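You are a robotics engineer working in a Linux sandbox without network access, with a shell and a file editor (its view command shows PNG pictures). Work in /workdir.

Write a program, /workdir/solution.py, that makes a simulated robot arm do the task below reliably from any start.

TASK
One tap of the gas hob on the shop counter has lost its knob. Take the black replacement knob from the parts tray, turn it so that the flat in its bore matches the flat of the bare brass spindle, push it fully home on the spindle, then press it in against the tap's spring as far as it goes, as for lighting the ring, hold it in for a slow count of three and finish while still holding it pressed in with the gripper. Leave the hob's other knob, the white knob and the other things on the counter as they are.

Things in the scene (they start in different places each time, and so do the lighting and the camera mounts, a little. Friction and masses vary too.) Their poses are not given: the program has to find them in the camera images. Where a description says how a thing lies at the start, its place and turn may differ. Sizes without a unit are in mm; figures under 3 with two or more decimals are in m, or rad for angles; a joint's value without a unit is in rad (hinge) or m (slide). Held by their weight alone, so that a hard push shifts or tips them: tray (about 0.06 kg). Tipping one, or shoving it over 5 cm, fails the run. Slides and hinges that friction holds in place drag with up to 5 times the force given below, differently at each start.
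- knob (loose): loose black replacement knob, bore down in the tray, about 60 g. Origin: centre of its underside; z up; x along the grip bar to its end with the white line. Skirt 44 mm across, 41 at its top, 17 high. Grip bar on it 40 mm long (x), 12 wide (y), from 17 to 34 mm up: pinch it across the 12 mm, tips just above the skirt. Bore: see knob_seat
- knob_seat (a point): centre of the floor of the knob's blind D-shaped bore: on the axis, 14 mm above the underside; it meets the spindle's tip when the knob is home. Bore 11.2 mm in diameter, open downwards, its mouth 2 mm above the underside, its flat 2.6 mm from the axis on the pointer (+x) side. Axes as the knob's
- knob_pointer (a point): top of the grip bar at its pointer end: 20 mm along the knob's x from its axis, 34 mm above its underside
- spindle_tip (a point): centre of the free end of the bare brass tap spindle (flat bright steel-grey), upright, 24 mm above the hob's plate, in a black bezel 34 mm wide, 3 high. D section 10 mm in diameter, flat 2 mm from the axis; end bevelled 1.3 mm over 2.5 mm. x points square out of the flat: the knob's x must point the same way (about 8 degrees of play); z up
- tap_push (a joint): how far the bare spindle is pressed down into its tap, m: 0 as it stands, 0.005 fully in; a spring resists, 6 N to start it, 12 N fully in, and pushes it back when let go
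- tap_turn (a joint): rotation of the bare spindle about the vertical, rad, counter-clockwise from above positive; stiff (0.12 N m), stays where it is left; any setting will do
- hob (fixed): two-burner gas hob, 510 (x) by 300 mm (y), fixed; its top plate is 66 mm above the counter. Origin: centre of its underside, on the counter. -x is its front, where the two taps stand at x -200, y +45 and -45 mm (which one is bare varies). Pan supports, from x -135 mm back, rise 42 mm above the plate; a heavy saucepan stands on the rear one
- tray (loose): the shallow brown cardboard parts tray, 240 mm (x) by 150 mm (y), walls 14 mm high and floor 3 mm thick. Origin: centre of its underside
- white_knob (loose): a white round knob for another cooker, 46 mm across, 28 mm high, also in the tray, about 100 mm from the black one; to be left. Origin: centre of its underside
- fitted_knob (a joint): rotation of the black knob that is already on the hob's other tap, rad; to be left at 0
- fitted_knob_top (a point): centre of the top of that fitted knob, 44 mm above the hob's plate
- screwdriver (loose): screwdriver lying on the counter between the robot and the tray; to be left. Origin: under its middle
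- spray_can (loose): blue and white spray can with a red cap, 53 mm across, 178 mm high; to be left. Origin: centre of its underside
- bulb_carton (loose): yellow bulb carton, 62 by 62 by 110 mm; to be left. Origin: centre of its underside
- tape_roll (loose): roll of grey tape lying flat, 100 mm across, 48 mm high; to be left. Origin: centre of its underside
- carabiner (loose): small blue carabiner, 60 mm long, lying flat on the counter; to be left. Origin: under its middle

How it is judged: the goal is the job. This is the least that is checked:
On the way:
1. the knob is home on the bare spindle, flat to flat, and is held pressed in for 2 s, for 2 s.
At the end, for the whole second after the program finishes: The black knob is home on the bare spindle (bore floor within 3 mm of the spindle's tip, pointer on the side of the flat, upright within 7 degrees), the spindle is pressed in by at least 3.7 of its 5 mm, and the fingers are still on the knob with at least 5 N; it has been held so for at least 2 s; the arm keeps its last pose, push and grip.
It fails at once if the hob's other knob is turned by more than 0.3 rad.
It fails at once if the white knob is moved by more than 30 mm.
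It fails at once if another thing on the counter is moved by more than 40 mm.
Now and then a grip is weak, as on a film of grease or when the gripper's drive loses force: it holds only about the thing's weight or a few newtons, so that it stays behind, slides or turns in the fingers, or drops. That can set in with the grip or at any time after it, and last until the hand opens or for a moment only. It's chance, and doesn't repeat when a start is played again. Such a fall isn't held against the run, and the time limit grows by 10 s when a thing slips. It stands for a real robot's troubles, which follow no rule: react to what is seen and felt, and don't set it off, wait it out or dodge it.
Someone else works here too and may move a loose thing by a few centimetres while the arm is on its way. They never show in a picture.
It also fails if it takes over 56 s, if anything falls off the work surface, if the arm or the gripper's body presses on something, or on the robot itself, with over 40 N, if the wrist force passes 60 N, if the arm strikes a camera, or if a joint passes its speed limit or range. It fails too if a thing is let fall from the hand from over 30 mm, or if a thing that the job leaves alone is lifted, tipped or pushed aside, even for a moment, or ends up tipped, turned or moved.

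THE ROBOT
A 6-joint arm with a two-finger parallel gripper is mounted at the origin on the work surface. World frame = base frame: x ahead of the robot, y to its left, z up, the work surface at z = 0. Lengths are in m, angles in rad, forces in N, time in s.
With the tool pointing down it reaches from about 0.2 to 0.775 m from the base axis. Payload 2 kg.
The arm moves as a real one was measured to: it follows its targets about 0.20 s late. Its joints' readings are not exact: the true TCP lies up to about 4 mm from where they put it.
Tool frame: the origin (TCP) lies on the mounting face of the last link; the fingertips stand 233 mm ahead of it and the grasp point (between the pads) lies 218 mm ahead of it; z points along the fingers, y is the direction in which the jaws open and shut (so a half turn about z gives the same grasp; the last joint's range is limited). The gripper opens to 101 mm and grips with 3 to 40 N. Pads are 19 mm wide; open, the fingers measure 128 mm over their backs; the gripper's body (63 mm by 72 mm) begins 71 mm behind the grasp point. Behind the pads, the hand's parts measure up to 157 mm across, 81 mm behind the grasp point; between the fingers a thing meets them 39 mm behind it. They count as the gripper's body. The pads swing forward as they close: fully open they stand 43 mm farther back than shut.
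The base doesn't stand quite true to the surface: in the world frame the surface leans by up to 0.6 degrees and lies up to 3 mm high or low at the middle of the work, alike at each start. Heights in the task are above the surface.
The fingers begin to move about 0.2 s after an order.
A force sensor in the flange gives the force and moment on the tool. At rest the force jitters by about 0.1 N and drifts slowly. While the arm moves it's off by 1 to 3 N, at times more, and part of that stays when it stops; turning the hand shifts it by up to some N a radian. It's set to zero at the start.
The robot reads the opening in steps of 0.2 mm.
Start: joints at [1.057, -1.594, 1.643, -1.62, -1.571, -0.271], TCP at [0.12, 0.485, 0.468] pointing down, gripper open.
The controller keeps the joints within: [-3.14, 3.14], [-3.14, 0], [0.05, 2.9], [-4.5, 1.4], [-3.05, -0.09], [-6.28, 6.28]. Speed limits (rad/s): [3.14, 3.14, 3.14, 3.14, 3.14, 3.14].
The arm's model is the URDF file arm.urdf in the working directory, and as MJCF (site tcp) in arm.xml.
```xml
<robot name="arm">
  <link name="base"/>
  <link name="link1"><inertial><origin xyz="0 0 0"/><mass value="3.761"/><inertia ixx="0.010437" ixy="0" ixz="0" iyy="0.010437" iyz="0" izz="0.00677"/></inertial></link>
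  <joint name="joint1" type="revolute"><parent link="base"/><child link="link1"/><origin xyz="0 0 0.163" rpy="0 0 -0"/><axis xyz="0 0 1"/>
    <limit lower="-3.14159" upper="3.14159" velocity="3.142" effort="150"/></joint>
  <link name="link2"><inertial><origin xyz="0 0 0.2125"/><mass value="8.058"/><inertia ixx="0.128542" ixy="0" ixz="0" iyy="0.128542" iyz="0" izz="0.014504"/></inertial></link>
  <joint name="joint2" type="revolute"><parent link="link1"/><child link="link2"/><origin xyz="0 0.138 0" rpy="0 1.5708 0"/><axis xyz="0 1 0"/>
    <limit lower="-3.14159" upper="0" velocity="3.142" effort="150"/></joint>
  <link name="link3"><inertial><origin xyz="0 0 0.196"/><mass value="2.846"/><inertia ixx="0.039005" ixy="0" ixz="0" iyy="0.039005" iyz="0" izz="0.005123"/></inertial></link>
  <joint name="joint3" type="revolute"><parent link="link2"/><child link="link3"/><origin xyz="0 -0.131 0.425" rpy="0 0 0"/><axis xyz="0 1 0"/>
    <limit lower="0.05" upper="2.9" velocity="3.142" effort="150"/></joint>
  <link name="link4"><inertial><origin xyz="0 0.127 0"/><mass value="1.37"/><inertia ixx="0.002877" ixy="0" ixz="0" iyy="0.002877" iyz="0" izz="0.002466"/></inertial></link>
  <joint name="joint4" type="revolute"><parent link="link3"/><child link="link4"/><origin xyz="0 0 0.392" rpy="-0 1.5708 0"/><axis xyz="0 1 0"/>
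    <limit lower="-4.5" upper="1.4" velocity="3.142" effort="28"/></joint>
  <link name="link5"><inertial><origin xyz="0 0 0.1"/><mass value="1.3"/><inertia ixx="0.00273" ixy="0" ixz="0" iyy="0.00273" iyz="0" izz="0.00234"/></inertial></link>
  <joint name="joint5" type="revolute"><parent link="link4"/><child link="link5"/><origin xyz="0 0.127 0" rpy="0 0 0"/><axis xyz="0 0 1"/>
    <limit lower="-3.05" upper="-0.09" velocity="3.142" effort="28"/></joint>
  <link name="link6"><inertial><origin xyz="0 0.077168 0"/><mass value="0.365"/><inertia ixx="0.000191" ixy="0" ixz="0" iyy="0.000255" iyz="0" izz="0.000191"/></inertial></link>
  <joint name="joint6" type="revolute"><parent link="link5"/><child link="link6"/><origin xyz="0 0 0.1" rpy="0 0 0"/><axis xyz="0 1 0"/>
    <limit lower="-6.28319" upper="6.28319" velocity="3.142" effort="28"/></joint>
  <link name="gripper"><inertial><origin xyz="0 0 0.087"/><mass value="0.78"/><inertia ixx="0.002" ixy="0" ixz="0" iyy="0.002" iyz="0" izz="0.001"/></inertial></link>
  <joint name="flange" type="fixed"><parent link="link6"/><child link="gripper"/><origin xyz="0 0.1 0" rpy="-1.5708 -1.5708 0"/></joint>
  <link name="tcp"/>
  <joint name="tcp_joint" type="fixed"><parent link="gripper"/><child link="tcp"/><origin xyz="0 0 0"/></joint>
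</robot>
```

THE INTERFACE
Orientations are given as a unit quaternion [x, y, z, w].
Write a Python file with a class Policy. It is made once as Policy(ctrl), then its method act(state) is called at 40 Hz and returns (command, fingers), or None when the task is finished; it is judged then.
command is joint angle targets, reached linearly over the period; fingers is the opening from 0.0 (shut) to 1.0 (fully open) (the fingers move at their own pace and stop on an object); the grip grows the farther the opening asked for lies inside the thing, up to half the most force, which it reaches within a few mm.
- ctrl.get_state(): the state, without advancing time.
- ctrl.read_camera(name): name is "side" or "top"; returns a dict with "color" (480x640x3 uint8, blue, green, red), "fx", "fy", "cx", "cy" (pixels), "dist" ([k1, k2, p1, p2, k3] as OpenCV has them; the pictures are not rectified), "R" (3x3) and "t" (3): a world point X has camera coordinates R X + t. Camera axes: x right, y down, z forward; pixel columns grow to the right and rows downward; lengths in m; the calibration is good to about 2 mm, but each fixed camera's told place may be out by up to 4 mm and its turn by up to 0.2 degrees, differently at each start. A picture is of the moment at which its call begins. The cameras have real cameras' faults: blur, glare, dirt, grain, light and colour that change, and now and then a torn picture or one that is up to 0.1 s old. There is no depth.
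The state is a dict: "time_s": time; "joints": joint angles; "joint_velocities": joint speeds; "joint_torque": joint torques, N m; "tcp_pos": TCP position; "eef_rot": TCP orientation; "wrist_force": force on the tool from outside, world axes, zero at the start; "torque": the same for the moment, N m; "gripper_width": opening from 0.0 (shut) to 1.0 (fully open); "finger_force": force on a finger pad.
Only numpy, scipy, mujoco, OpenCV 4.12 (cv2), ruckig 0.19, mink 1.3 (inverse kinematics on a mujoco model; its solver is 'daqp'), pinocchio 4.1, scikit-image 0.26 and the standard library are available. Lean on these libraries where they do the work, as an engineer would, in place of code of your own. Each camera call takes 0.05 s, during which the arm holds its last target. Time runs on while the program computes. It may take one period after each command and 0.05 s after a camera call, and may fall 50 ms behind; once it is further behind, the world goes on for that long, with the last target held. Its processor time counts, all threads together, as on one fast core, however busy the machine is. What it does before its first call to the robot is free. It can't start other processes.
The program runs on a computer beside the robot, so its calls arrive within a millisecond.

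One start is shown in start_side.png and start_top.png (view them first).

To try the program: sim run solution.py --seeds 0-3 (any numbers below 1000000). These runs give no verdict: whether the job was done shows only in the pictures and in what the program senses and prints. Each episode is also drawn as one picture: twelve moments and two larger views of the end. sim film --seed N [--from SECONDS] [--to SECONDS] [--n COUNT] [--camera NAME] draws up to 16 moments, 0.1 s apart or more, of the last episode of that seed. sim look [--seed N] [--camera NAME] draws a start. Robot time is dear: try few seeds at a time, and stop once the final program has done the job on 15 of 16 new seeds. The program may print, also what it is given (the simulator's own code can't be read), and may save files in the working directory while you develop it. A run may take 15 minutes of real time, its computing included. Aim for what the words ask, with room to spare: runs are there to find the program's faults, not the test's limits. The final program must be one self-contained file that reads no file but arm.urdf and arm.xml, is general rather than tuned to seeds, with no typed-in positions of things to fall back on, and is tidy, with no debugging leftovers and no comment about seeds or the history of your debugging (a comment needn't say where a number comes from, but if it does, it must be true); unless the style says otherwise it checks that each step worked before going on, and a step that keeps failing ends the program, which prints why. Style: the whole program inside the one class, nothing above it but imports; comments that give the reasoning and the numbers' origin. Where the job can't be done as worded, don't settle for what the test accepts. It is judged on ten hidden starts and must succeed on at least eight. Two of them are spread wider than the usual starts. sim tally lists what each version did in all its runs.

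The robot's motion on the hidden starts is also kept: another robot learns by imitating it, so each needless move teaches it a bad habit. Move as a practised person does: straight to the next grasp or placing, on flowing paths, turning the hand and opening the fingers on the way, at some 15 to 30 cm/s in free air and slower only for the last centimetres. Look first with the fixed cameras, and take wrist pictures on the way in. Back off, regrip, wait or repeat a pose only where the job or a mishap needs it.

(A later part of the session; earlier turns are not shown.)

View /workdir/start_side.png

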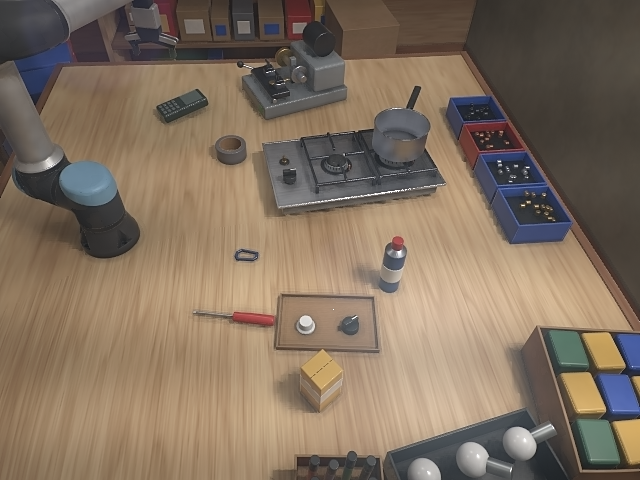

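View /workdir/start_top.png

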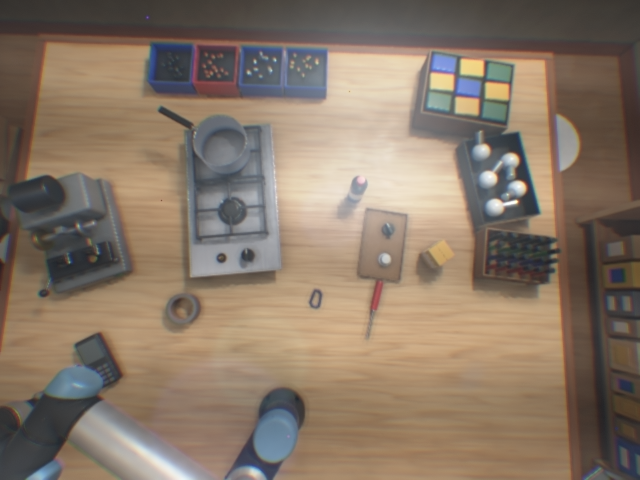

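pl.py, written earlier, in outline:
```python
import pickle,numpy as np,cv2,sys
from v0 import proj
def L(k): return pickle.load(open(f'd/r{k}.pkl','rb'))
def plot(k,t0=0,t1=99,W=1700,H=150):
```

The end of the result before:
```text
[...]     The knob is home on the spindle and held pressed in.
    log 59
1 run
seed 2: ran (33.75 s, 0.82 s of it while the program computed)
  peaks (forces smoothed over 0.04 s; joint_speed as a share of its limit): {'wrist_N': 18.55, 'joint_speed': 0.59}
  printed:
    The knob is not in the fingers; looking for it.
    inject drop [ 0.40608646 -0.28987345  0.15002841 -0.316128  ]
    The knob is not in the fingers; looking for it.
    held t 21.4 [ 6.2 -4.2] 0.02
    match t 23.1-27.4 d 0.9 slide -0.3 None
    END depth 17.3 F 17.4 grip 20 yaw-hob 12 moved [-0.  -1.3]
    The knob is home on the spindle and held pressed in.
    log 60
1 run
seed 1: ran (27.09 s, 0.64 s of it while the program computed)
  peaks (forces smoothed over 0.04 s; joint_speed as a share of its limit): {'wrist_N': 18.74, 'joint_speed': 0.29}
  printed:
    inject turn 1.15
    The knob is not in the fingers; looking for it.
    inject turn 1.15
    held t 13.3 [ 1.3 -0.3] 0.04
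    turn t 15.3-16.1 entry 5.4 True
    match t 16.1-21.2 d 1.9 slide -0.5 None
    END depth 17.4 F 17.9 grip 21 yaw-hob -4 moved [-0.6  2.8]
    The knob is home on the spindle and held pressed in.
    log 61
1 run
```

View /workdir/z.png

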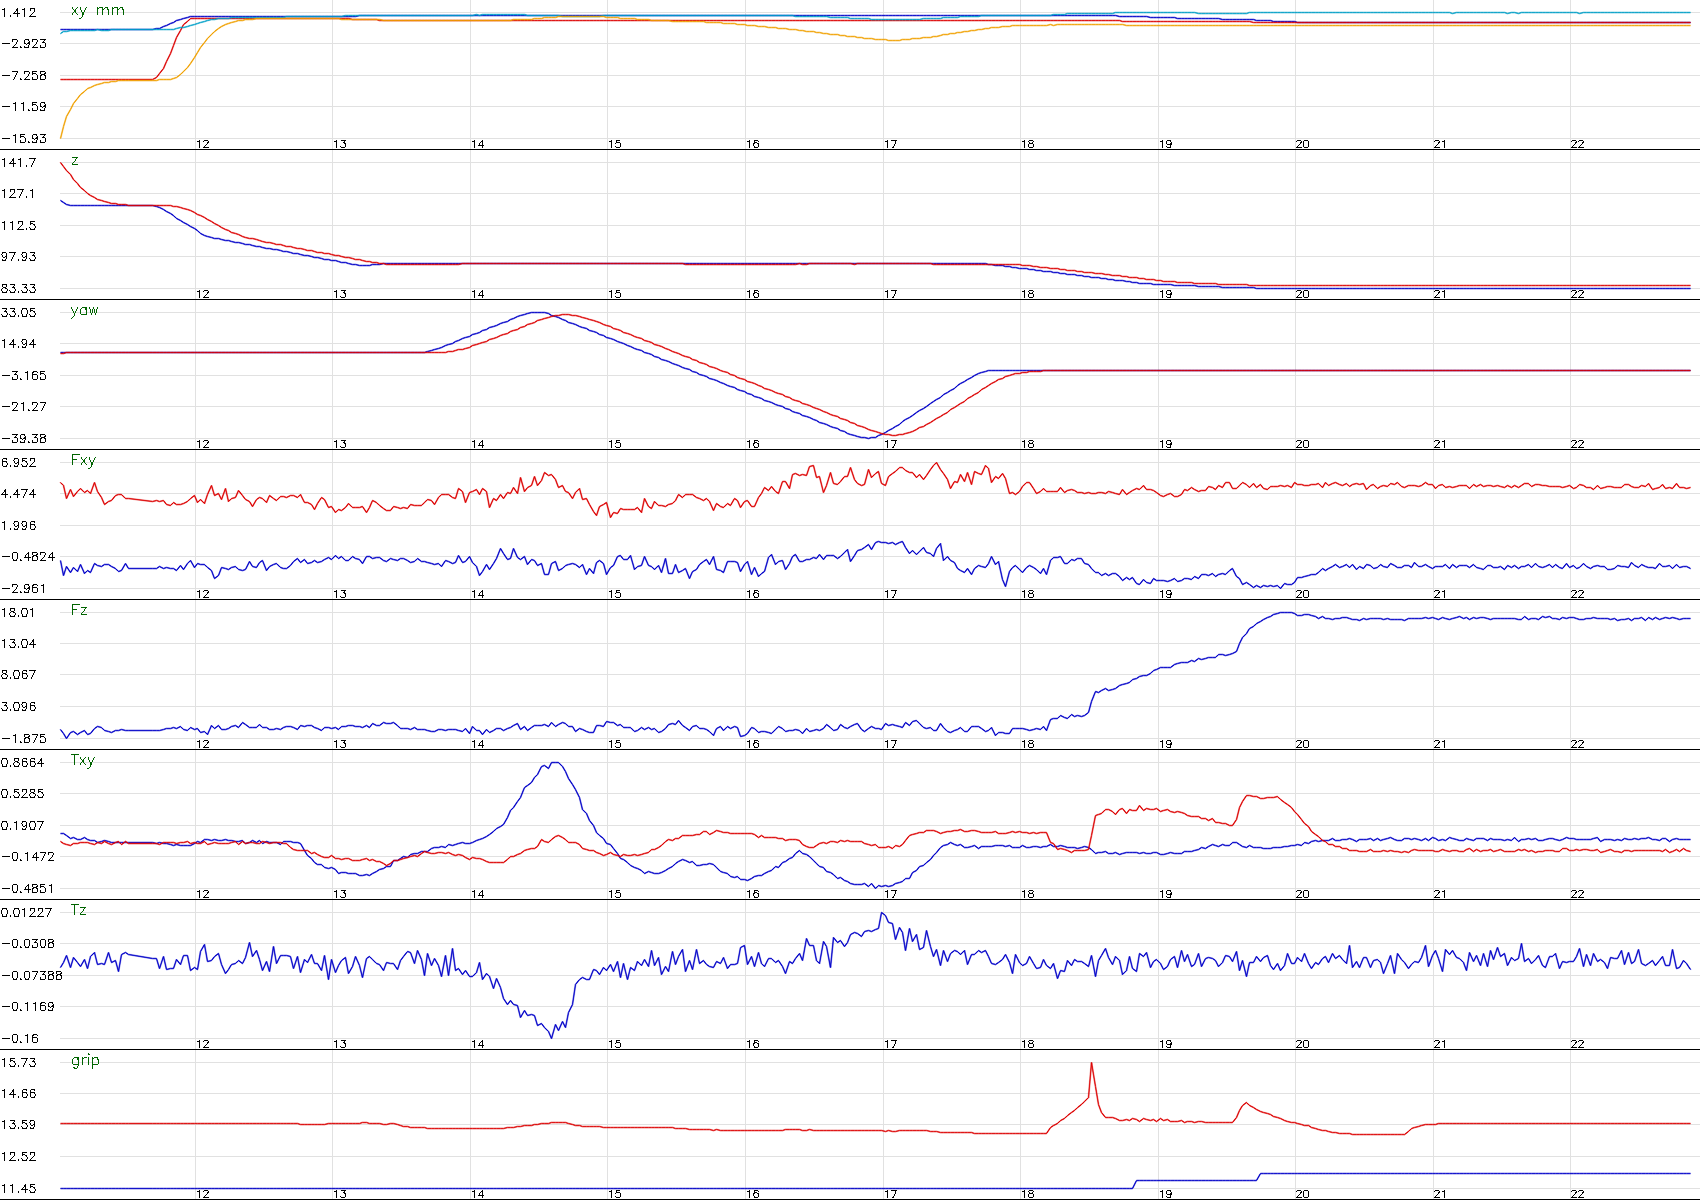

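```bash
cd /workdir; python -c "
from pl import *
cv2.imwrite('z.png',np.hstack([plot(k,5.2,8.4,500,130) for k in (59,60,61,49)]))"
```

View /workdir/z.png

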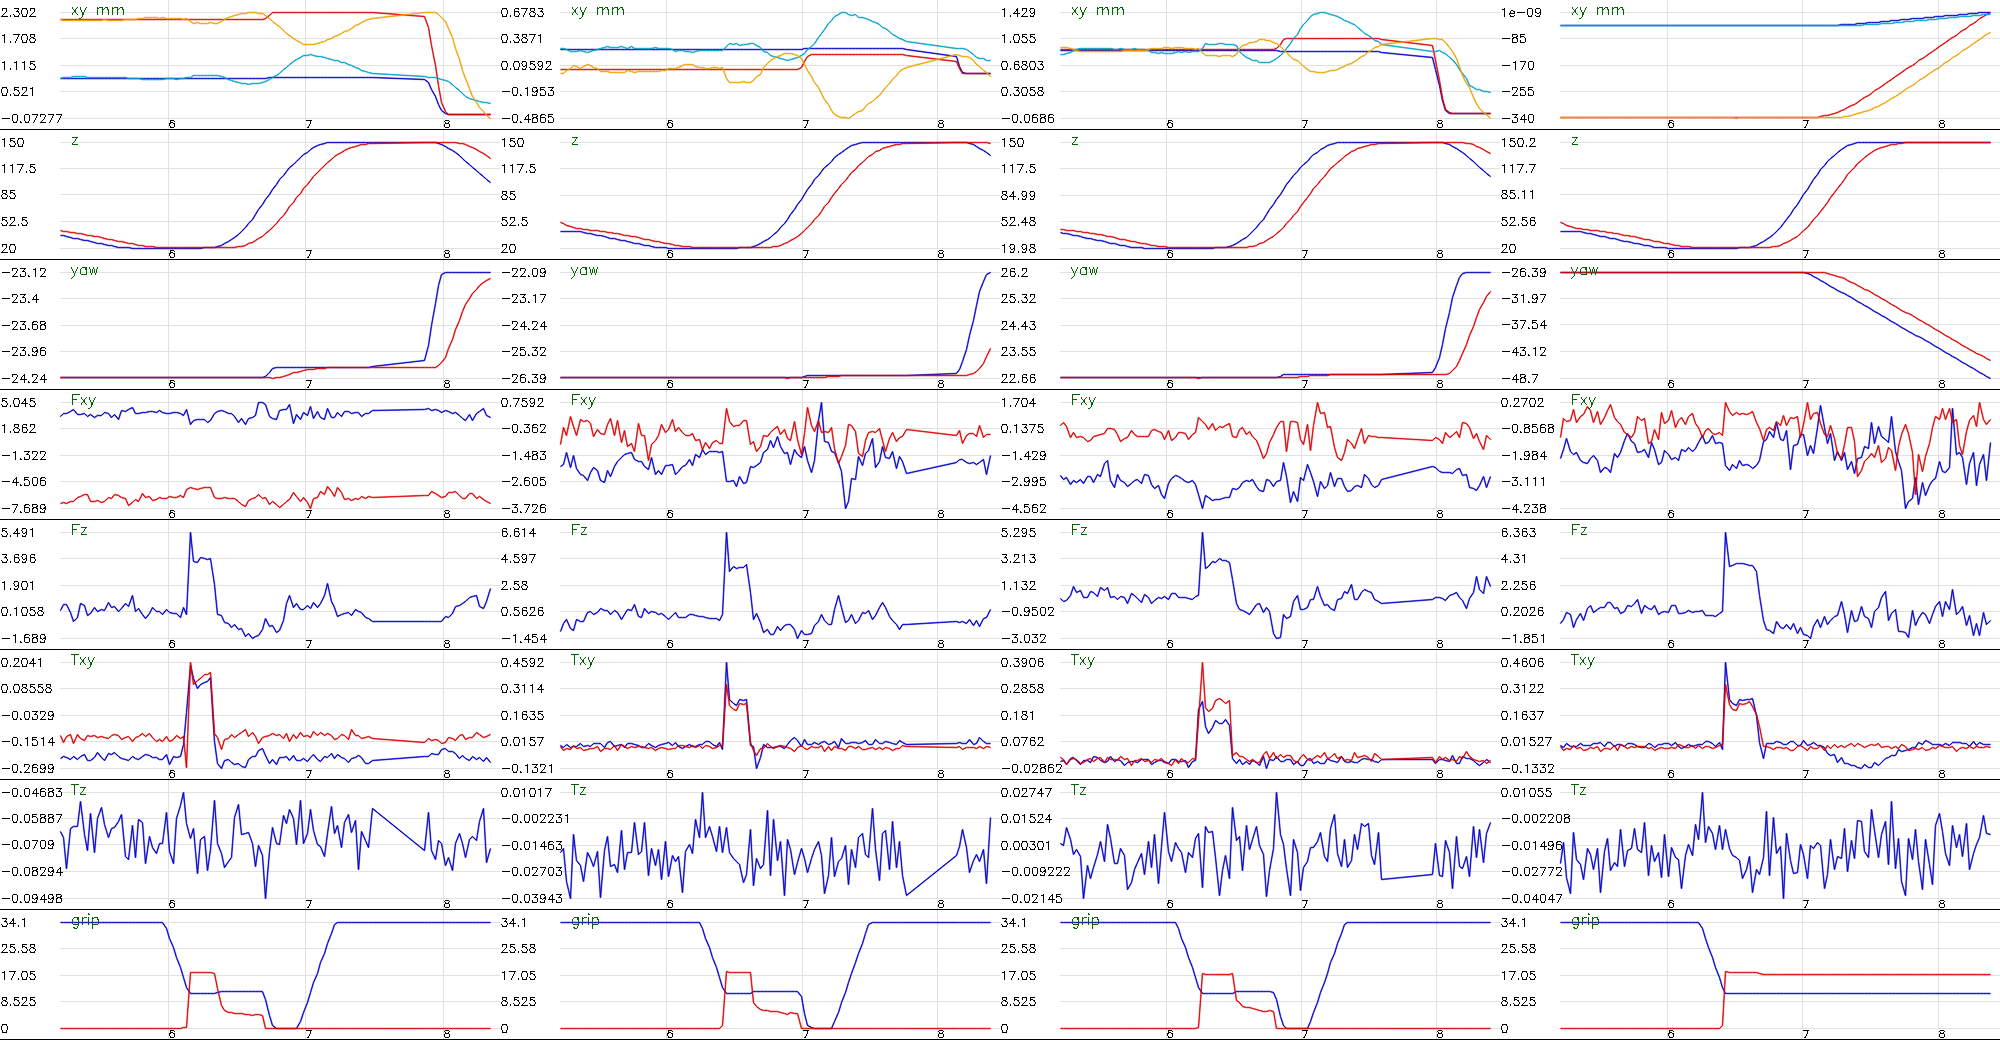

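```bash
cd /workdir; sed -n 1,560p solution.py; awk 'length>120' solution.py
```

```text
from collections import deque

import cv2
import mink
import mujoco
import numpy as np
import ruckig


class Policy:
    """Fits the black knob on the bare tap spindle and holds it pressed in.

    The fixed cameras find the knob and the tap. They are a few mm out, more than the bore forgives, so
    the held knob is lined up with the tap in one and the same side picture, where those errors cancel.
    The spindle is only 3 pixels wide, so its flat is found by feel.

    The job is one generator that yields once per control period. The hand always points down; its pose
    is (x, y, height of the shut fingertips, yaw). Units are m, rad, N and s.
    """

    class Failed(Exception):
        """A step that cannot be completed; ends the program."""

    class Dropped(Exception):
        """The knob is no longer between the fingers."""

    class Weakened(Exception):
        """The fingers are on the knob but have lost their force."""

    DT = 0.025
    # Sizes from the task description.
    FINGER = 0.233          # flange to fingertips
    STROKE = 0.101          # full opening
    PLATE = 0.066           # hob plate above the counter
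    TRAY_FLOOR = 0.003
    MOUTH_ON_TIP = 0.022    # knob's underside above the plate as the bore meets the spindle: 24 - 2 mm
    BORE = 0.012            # travel from there to home: 14 - 2 mm
    TAP_TRAVEL = 0.005
    # Fingertips above the knob's underside. On paper that is the top of the skirt; in trials it left 2 mm,
    # as pads on the bar stand short of shut and the counter lies low. If the pads slip, the tips push.
    PINCH = 0.017
    # The counter falls to the left by this slope, as felt by touch in trials; it is alike at each start.
    LEAN = -0.004
    OPENING = 0.034         # 11 mm either side of the bar, yet the hand stays slim among the clutter
    HOVER = 0.018           # above the spindle's tip: the side camera then sees the whole bezel below the knob
    ENGAGED = 0.007         # more than the bevel and a slip in the pads can give while the bore is outside
    CELL = 0.003            # grid of the plan views, about one pixel

    MET_EARLY = "it met the spindle early"
    NO_BORE = "the bore was not found"
    WEDGED = "it is wedged"

    def __init__(self, ctrl):
        cv2.setNumThreads(1)
        self.ctrl = ctrl
        model = mujoco.MjModel.from_xml_path("arm.xml")
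        self.arm = mink.Configuration(model)
        self.ik_task = mink.FrameTask("tcp", "site", 1.0, 1.0)
        self.ik_limits = [mink.ConfigurationLimit(model)]

        # Place, height and yaw have a trajectory generator each, so that their moves overlap and flow.
        self.axes, self.time_left = {}, {}
        for name, count, acceleration, jerk in (("xy", 2, 0.7, 5.0), ("z", 1, 0.7, 6.0), ("yaw", 1, 6.0, 60.0)):
            plan = ruckig.InputParameter(count)
            plan.max_acceleration, plan.max_jerk = [acceleration] * count, [jerk] * count
            plan.synchronization = ruckig.Synchronization.Phase
            self.axes[name] = ruckig.Ruckig(count, self.DT), plan, ruckig.OutputParameter(count)

        # The plan views cover the arm's reach ahead of the base.
        self.xs = np.arange(0.15, 0.85, self.CELL)
        self.ys = np.arange(-0.65, 0.55, self.CELL)

        def disc(radius, z):
            a = np.linspace(0, 2 * np.pi, 28, endpoint=False)
            return np.c_[radius * np.cos(a), radius * np.sin(a), np.full(28, z)] / 1000

        def box(x0, x1, half, z0, z1):
            return np.array([[x, y, z] for x in (x0, x1) for y in (-half, half) for z in (z0, z1)]) / 1000

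        # Shapes are convex parts in mm, painted in order. Knob: skirt, its top, bar, its top, white line.
        # Tap: bezel, brass collar, spindle. The line's and the collar's sizes are read off the pictures.
        self.knob_shape = [np.vstack([disc(22, 0), disc(20.5, 17)]), disc(20.5, 17),
                           box(-20, 20, 6, 17, 34), box(-20, 20, 6, 34, 34), box(3, 20, 1.5, 34, 34)]
        self.tap_shape = [np.vstack([disc(17, 0), disc(17, 3)]), np.vstack([disc(8, 3), disc(8, 5)]),
                          np.vstack([disc(4, 5), disc(4, 24)])]

        self.readings, self.free_readings, self.steady_from = deque(maxlen=8), [], 0.0
        self.fingers = 1.0
        self.offset = self.pivot_yaw = 0.0
        self.script = None

    def act(self, state):
        self.state = state
        if self.script is None:
            self.start_motion()
            self.script = self.job()
        self.note_wrench()
        try:
            next(self.script)
        except StopIteration:
            return None
        except self.Failed as why:
            print(f"Stopped: {why}.")
            return None
        return self.step_motion(), self.fingers

    # ------------------------------------------------------------------ the job

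    def job(self):
        knob = self.survey()
        for _ in range(4):
            try:
                yield from self.pick(knob)
                yield from self.carry()
                yield from self.put_on_spindle()
                yield from self.with_firm_grip(self.press_and_hold)
                print("The knob is home on the spindle and held pressed in.")
                return
            except self.Dropped:
                print("The knob is not in the fingers; looking for it.")
                knob = yield from self.find_again()
        raise self.Failed("the knob keeps slipping out of the fingers")

    def survey(self):
        """Finds the tap, the can and the knob; returns the knob's pose as the side camera has it."""
        for _ in range(3):
            cams = self.picture("side", 3), self.picture("top", 3)
            tap_seen = self.find_tap(cams)
            knob = self.find_knob(cams) if tap_seen else None
            if knob is not None:
                self.first_picture = self.knob_picture = cams[0]
                self.first_knob = knob
                self.can = self.find_can(cams)
                return knob
        raise self.Failed(f"cannot see the {'black knob' if tap_seen else 'bare tap'}")

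    def pick(self, knob):
        """Pinches the knob's bar, following the knob if someone has moved it meanwhile."""
        self.fingers = self.OPENING / self.STROKE
        for _ in range(4):
            xy = knob[:2] - self.side_error
            yaw = self.wrap(knob[3], np.pi)         # the jaws take the bar either way round
            grip_z = knob[2] + self.PINCH + self.LEAN * (xy[1] - self.first_knob[1])
            # The tips stop short of the 17 mm bar until the knob is seen to be still there. A knob that
            # has fallen may lean on something, so it is approached from higher up, and slowly.
            fallen = np.linalg.norm(knob[:2] - self.first_knob[:2]) > 0.06
            yield from self.travel(xy, yaw, grip_z + (0.032 if fallen else 0.02))
            if (yield from self.lower_onto(knob, grip_z, 0.012 if fallen else 0.035)):
                break
            print("The knob is not where it was; looking again.")
            knob = yield from self.find_again()
        else:
            raise self.Failed("cannot get the fingers around the knob")

        yield from self.grip()
        self.pointer_turn = np.pi * np.round((knob[3] - yaw) / np.pi)
        # Hand height at which the bore's mouth will meet the spindle's tip.
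        self.meet_z = (self.measured()[2] - knob[2] + self.PLATE + self.MOUTH_ON_TIP
                       + self.LEAN * (self.tap_guess[1] - xy[1]))

    def lower_onto(self, knob, grip_z, speed):
        """Brings the open fingers down; False if the knob has moved or the tips land on something."""
        # The first look leaves room to swerve; the second is the last before the fingers hide the knob.
        for look_height in (0.13, 0.07):
            while self.measured()[2] > knob[2] + look_height:
                yield
            # A torn picture can mislead, so only two in a row count.
            if not (self.still_there(knob) or self.still_there(knob)):
                return False
            yield
        self.tare()
        self.move("z", grip_z, speed)
        for _ in self.arrive(0.0):
            if self.felt()[2] > 6:
                return False
            yield
        return True

    def grip(self):
        """Shuts the fingers on the bar, and takes a fresh hold if the grip comes out weak."""
        for _ in range(3):
            self.fingers = 0.0
            until = self.state["time_s"] + 0.9
            while self.state["time_s"] < until and self.state["finger_force"] < 14:
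                yield
            yield from self.wait(0.1)
            self.check_held()
            if self.firm():
                return
            print("The grip is weak; taking a fresh hold.")
            yield from self.let_go()
        raise self.Failed("cannot get a firm grip on the knob")

    def let_go(self):
        self.fingers = self.OPENING / self.STROKE
        yield from self.wait(0.5)

    def firm(self):
        """A sound grip on the 12 mm bar reads 18 N at 11 mm."""
        return self.state["finger_force"] > 10 and self.state["gripper_width"] * self.STROKE < 0.015

    def check_held(self):
        if self.state["gripper_width"] * self.STROKE < 0.007:
            raise self.Dropped

    def check_firm(self):
        self.check_held()
        if not self.firm():
            raise self.Weakened

    def holding(self, steps):
        """Runs the steps while watching that the knob stays in the fingers."""
        for _ in steps:
            self.check_held()
            yield

    def carry(self):
        # The fitted knob points along the hob, so that is the likeliest way for the flat to face.
        yaw = self.commanded()[3]
        self.likely_yaw = yaw + self.wrap(self.hob_yaw - self.pointer_turn - yaw)
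        yield from self.holding(self.travel(self.tap_guess, self.likely_yaw, self.meet_z + self.HOVER))

    def put_on_spindle(self):
        """Gets the bore most of the way down the spindle, flat to flat."""
        yaw, views = self.likely_yaw, []
        for _ in range(5):
            yield from self.holding(self.line_up(yaw, views))
            trouble = yield from self.feed()
            if not trouble:
                trouble = yield from self.with_firm_grip(self.match_flats)
            if not trouble:
                return
            print(f"The knob did not go on properly ({trouble}); lining up again.")
            if trouble == self.MET_EARLY:
                views.clear()       # they were worked out for the wrong height
            elif trouble == self.WEDGED:
                # A false middle, with no twist either way, is felt where the flats face opposite ways.
                yaw = self.commanded()[3] + np.pi
            else:
                # Another turn gives the camera a new view; one well away gives the flats a new chance.
                yaw += 0.7 if trouble == self.NO_BORE else 2.0
            yaw = self.likely_yaw + self.wrap(yaw - self.likely_yaw)
            self.drive("xy", [0.0, 0.0])
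            self.drive("yaw", 0.0)
            self.move("z", self.meet_z + self.HOVER, 0.05)
            while self.measured()[2] < self.meet_z + 0.001:
                self.check_held()
                yield
        raise self.Failed("the knob will not go onto the spindle")

    def line_up(self, yaw, views):
        """Hovers where the side camera sees both knob and bezel, then centres the bore over the spindle."""
        self.move("yaw", yaw, 1.5)
        yield from self.arrive(0.3)
        hand = self.measured()
        self.tare()
        height = self.PLATE + self.MOUTH_ON_TIP + hand[2] - self.meet_z
        for _ in range(3):
            knob, misfit = self.fit_held(self.picture("side", 3), np.r_[self.tap[:2], height, hand[3]])
            miss = knob[:2] - self.tap[:2]
            if misfit < 0.5 and np.linalg.norm(miss) < 0.025:
                break
            yield
        else:
            raise self.Failed("cannot see the held knob above the tap")
        # Each view says: spindle = hand - miss + (knob's offset along its bar). Views at different yaws
        # tell the offset; the last row keeps it at zero until they do.
        views.append((np.c_[np.eye(2), -self.heading(hand[3])], hand[:2] - miss))
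        rows = np.vstack([v[0] for v in views] + [[0, 0, 0.3]])
        self.set_pivot(np.linalg.lstsq(rows, np.r_[np.hstack([v[1] for v in views]), 0], rcond=None)[0][2])
        # With the flats askew the bore's room lies away from its flat, so aim a little that way.
        self.move("xy", hand[:2] - miss + 0.0004 * self.heading(yaw + self.pointer_turn), 0.05)
        self.move("z", self.meet_z + 0.003, 0.04)
        yield
        while self.commanded()[2] > self.meet_z + 0.005 or self.time_left["xy"] > 0:
            yield

    def push_lightly(self):
        """One period of feeding downwards; returns how far the spindle is into the bore, and the forces.

        Just over the spring's preload the spindle itself is the compliance, and it jumps into the bore
        as soon as it can. The spring gives 5 mm between 6 and 12 N.
        """
        self.check_held()
        felt = self.felt()
        self.drive("z", np.clip((felt[2] - 7.5) * 0.0025, -0.012, 0.006))
        entry = self.meet_z - self.measured()[2] - max(self.felt(4)[2] - 6, 0) * self.TAP_TRAVEL / 6
        self.entries.append(entry)
        return entry, felt

    def stalled(self, felt):
        return felt[2] > 5 and len(self.entries) == self.entries.maxlen and self.entries[-1] - self.entries[0] < 0.0008

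    def feed(self):
        """Lowers the knob onto the spindle, feeling for the bore if it is held up; returns any trouble."""
        self.entries, self.turn_way = deque(maxlen=14), 0
        while True:
            entry, felt = self.push_lightly()
            if entry > self.ENGAGED:
                return None
            if felt[2] > 3 and entry < -0.0015:
                # The knob hangs lower than thought, which the side camera took for a sideways shift.
                self.meet_z -= entry
                return self.MET_EARLY
            if self.stalled(felt):
                break
            self.comply(felt)
            yield
        # Over the bore the bevelled tip gets about 2 mm in, whatever the turn; beside it, not at all.
        if entry > 0.0016 and (yield from self.turn_on()):
            return None
        if not (yield from self.rub()):
            return self.NO_BORE
        return None if (yield from self.turn_on()) else "the flat was not found"

    def rub(self):
        """Slides the knob over the spindle's tip in a small spiral until the tip catches in the bore."""
        self.set_pivot(self.offset)
        centre, rim = self.commanded()[:2], np.mean(list(self.entries)[-6:])
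        angle, radius = 0.0, 0.0
        while radius < 0.005:
            entry, felt = self.push_lightly()
            if np.mean(list(self.entries)[-3:]) > rim + 0.0012 or np.linalg.norm(felt[:2]) > 5:
                # The command has run ahead of the hand; take it back to where the tip caught.
                self.move("xy", self.measured()[:2], 0.03)
                for _ in self.arrive(0.1, ["xy"]):
                    self.push_lightly()
                    yield
                return True
            # 7 mm/s, with turns 2.5 mm apart: the bevel and the clearance catch within 1.9 mm.
            angle += 0.007 * self.DT / max(radius, 0.001)
            radius = 0.0025 * angle / (2 * np.pi)
            self.move("xy", centre + radius * self.heading(angle), 0.03)
            yield
        return False

    def turn_on(self):
        """With the tip caught in the bore, turns the knob one way, then the other, until it slides on."""
        start = self.commanded()[3]
        first = np.sign(self.felt(8)[3]) or 1       # the bevel tends to twist the bore towards the flat
        for way in (first, -first):
            self.entries.clear()
            for _ in self.wait(4.0):
                entry, felt = self.push_lightly()
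                if entry > self.ENGAGED:
                    self.turn_way = way
                    return True
                turned = (self.commanded()[3] - start) * way
                if turned > 0.55 and self.stalled(felt):
                    break
                self.drive("yaw", 0.8 * way if felt[2] > 4 and turned < 1.2 else 0.0)
                self.comply(felt)
                yield
        self.drive("yaw", 0.0)
        return False

    def comply(self, felt):
        """Gives way to sideways force."""
        force = felt[:2]
        # The hand is about 4 N/mm stiff sideways; with its 0.2 s lag a higher gain would ring.
        self.drive("xy", 0.0006 * force * max(1 - 0.4 / (np.linalg.norm(force) + 1e-9), 0))

    def with_firm_grip(self, step):
        """Runs a step with the knob on the spindle, starting it over with a fresh hold if the grip fades."""
        for _ in range(3):
            try:
                return (yield from step())
            except self.Weakened:
                print("The grip has weakened; taking a fresh hold.")
                # At this height the knob rests home on the spindle with the spring relaxed.
                self.drive("xy", [0.0, 0.0])
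                self.drive("yaw", 0.0)
                self.move("z", self.meet_z - self.BORE, 0.02)
                yield from self.arrive(0.1)
                yield from self.let_go()
                yield from self.grip()
        raise self.Failed("the grip keeps fading")

    def match_flats(self):
        """Turns the knob to the middle of its play and proves that it is free there; returns any trouble."""
        for _ in range(3):
            yield from self.holding(self.unload())
            middle = yield from self.find_middle()
            if middle is None:
                return "its flat was not felt"
            self.move("yaw", middle, 0.9)
            while abs(self.commanded()[3] - middle) > 0.03:
                yield
            if (yield from self.drag(-0.001)) < 2:
                return None
            askew, stop_z = abs(self.felt(6)[3]) > 0.015, self.measured()[2]
            # A knob that hangs low in the fingers meets the bore's floor early, but lifts off it freely.
            if (yield from self.drag(0.003)) < 2:
                self.meet_z = stop_z + 0.001 + self.BORE
                return None
            if not askew:
                break
            print("The knob is still askew; turning it further.")
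        return self.WEDGED

    def drag(self, distance):
        """Slides the knob along the spindle and returns the force against that.

        In trials a matched knob slid with under 1 N and a wedged one dragged with over 3 N.
        """
        start, way = self.measured()[2], np.sign(distance)
        self.drive("z", 0.008 * way)
        for _ in self.holding(self.wait(1.2)):
            if (self.measured()[2] - start) / distance > 1:
                break
            self.comply(self.felt())
            yield
        return -way * self.felt(4)[2]

    def unload(self):
        """Rests the knob 3 mm short of home, with neither the spring nor the arm straining it."""
        self.drive("yaw", 0.0)
        self.move("z", self.meet_z - self.BORE + 0.003, 0.012)
        for _ in self.arrive(0.2, ["z"]):
            self.comply(self.felt())
            yield
        # Any strain is let out fully, as its dying away could pass for the end of the play.
        calm_at = 0.0
        for _ in self.wait(1.5):
            felt = self.felt()
            if felt[2] > 5 or np.linalg.norm(felt[:2]) > 2:
                calm_at = self.state["time_s"] + 0.3
            if self.state["time_s"] >= calm_at:
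                break
            self.drive("z", 0.003 * (felt[2] > 5))
            self.comply(felt)
            yield
        self.drive("z", 0.0)
        self.drive("xy", [0.0, 0.0])

    def find_middle(self):
        """The yaw at which the flats lie together, or None.

        The bore also goes on askew, wedged. Turned off the middle either way, a corner of the spindle
        shoves the bore's flat towards the pointer, so the middle lies halfway between equal shoves.
        """
        self.set_pivot(self.offset)
        twist = self.felt(8)[3]     # a wedged bore is twisted towards the flat
        first = (abs(twist) < 0.015 and self.turn_way) or np.sign(twist) or 1
        for way in (first, -first):
            passed = yield from self.turn_to_edge(way)
            if passed is None:
                return None
            yaws, shoves = passed
            lowest = np.argmin(shoves)
            level = min(shoves[:lowest + 1].max(), shoves[-1])
            if level > shoves[lowest] + 0.7:        # it fell and rose: this turn has crossed the whole play
                near = yaws[np.flatnonzero(shoves[:lowest] >= level)[-1]]
                far = yaws[lowest + np.argmax(shoves[lowest:] >= level)]
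                if abs(far - near) > 0.25:          # the play is about 8 degrees each way
                    return (near + far) / 2
        return (yaws[0] + yaws[-1]) / 2

    def turn_to_edge(self, way):
        """Turns until the play ends; returns the yaws passed and the shove at each, or None."""
        self.drive("yaw", 0.55 * way)
        yaws, shoves = [], []
        while True:
            self.check_firm()
            yaw, felt = self.measured()[3], self.felt()
            if yaws and (yaw - yaws[-1]) * way <= 0:        # the lagging hand has yet to come round
                yaws, shoves = [], []
            yaws.append(yaw)
            shoves.append(felt[:2] @ self.heading(yaw + self.pointer_turn))
            turned = abs(yaw - yaws[0])
            against = -way * self.felt(6)[3]
            # It is no edge while the twist still draws the knob onwards. A greasy bar slides before the
            # shove builds up but still passes on the twist; half the tap's 0.12 N m does not turn the tap.
            if (shoves[-1] > min(shoves) + 1.3 and against > -0.035) or (turned > 0.05 and against > 0.06):
                return np.array(yaws), np.array(shoves)
            if turned > 1.9:
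                return None
            # Force across the bar means the knob is being swung about the wrong axis: shift the pivot.
            swing = yaw - self.pivot_yaw
            across = felt[:2] @ self.heading(yaw + np.pi / 2)
            self.offset -= 0.0006 * self.DT * across * swing / (swing ** 2 + 0.01)
            yield

    def press_and_hold(self):
        """Pushes the knob home and the tap to its stop, and holds it there for a slow three."""
        held, deadline = 0.0, self.state["time_s"] + 14
        while held < 3.2:
            if self.state["time_s"] > deadline:
                raise self.Failed("cannot hold the tap pressed fully in")
            self.check_firm()
            felt = self.felt()
            depth = self.meet_z - self.measured()[2]
            # 18 N is well beyond the spring's 12 N, so only the stop can bear it. The stop is stiff, about
            # 10 N/mm, hence the slow approach to it and the low gain against it.
            lack = 18 - felt[2]
            speed = 0.008 if felt[2] < 8.5 else np.clip(0.0004 * lack, -0.003, 0.003) * (abs(lack) > 1.5)
            self.drive("z", -speed)
            self.comply(felt)
            if felt[2] > 15 and depth < self.BORE + self.TAP_TRAVEL - 0.004:
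                raise self.Failed("the knob has jammed short of home")
            held = held + self.DT if felt[2] > 14.5 else 0.0
            yield

    def find_again(self):
        """Stops, lifts the hand out of the side camera's way and finds the knob nearby."""
        near = self.measured()[:2]
        self.set_pivot(0.0)
        self.drive("xy", [0.0, 0.0])
        self.drive("yaw", 0.0)
        self.fingers = self.OPENING / self.STROKE
        self.move("z", max(self.commanded()[2], 0.215 if self.on_hob(near, 0.06) else 0.15), 0.2)
        yield from self.arrive(0.2)
        for _ in range(3):
            cam = self.picture("side", 3)
            knob = self.find_loose_knob(cam, near)
            if knob is not None:
                self.knob_picture = cam
                return knob
            yield from self.wait(0.3)
        raise self.Failed("cannot see the knob standing upright near where it was lost")

    # ------------------------------------------------------------------ motion and touch

    @staticmethod
    def wrap(angle, period=2 * np.pi):
        return (angle + period / 2) % period - period / 2

    @staticmethod
    def heading(yaw):
        return np.array([np.cos(yaw), np.sin(yaw)])

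    def commanded(self):
        return np.hstack([plan.current_position for _, plan, _ in self.axes.values()])

    def measured(self):
        rot = mink.SO3(np.roll(self.state["eef_rot"], 1)).as_matrix()
        yaw = self.commanded()[3]
        yaw += self.wrap(np.arctan2(rot[1, 0], rot[0, 0]) - yaw)
        return np.r_[self.state["tcp_pos"] + self.FINGER * rot[:, 2], yaw]

    def note_wrench(self):
        """Keeps the latest readings, and those taken in free air at steady speed for learning the drift."""
        pose = self.measured()
        reading = np.r_[self.state["wrist_force"], self.state["torque"], np.cos(pose[3]), np.sin(pose[3])]
        self.readings.append(reading)
        if pose[2] < 0.11 or np.any(np.abs(self.axes["xy"][1].current_acceleration) > 0.01):
            self.steady_from = self.state["time_s"] + 0.4
        elif self.state["time_s"] >= self.steady_from:
            self.free_readings.append(reading)

    def tare(self):
        """Zeroes the sensor, and learns how its moments drift: in trials, as a sine of the hand's yaw."""
        self.zero = np.mean(self.readings, 0)
        free = self.free_readings - np.mean(self.free_readings, 0)
        turns = free[:, 6:]
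        self.drift = np.linalg.solve(turns.T @ turns + 0.02 * np.eye(2), turns.T @ free[:, 3:6])

    def felt(self, count=2):
        """Force on the knob and the twist about the vertical, since the last tare.

        ends = self.placed([np.array([[x * way, 0, 0.034] for x in (0.006, 0.009, 0.012, 0.015)]) for way in (1, -1)], knob)
        return cv2.GaussianBlur(cv2.getRectSubPix(cam["image"], (size, size), tuple(pixel))[..., 1:].sum(2), (0, 0), 0.7)
```

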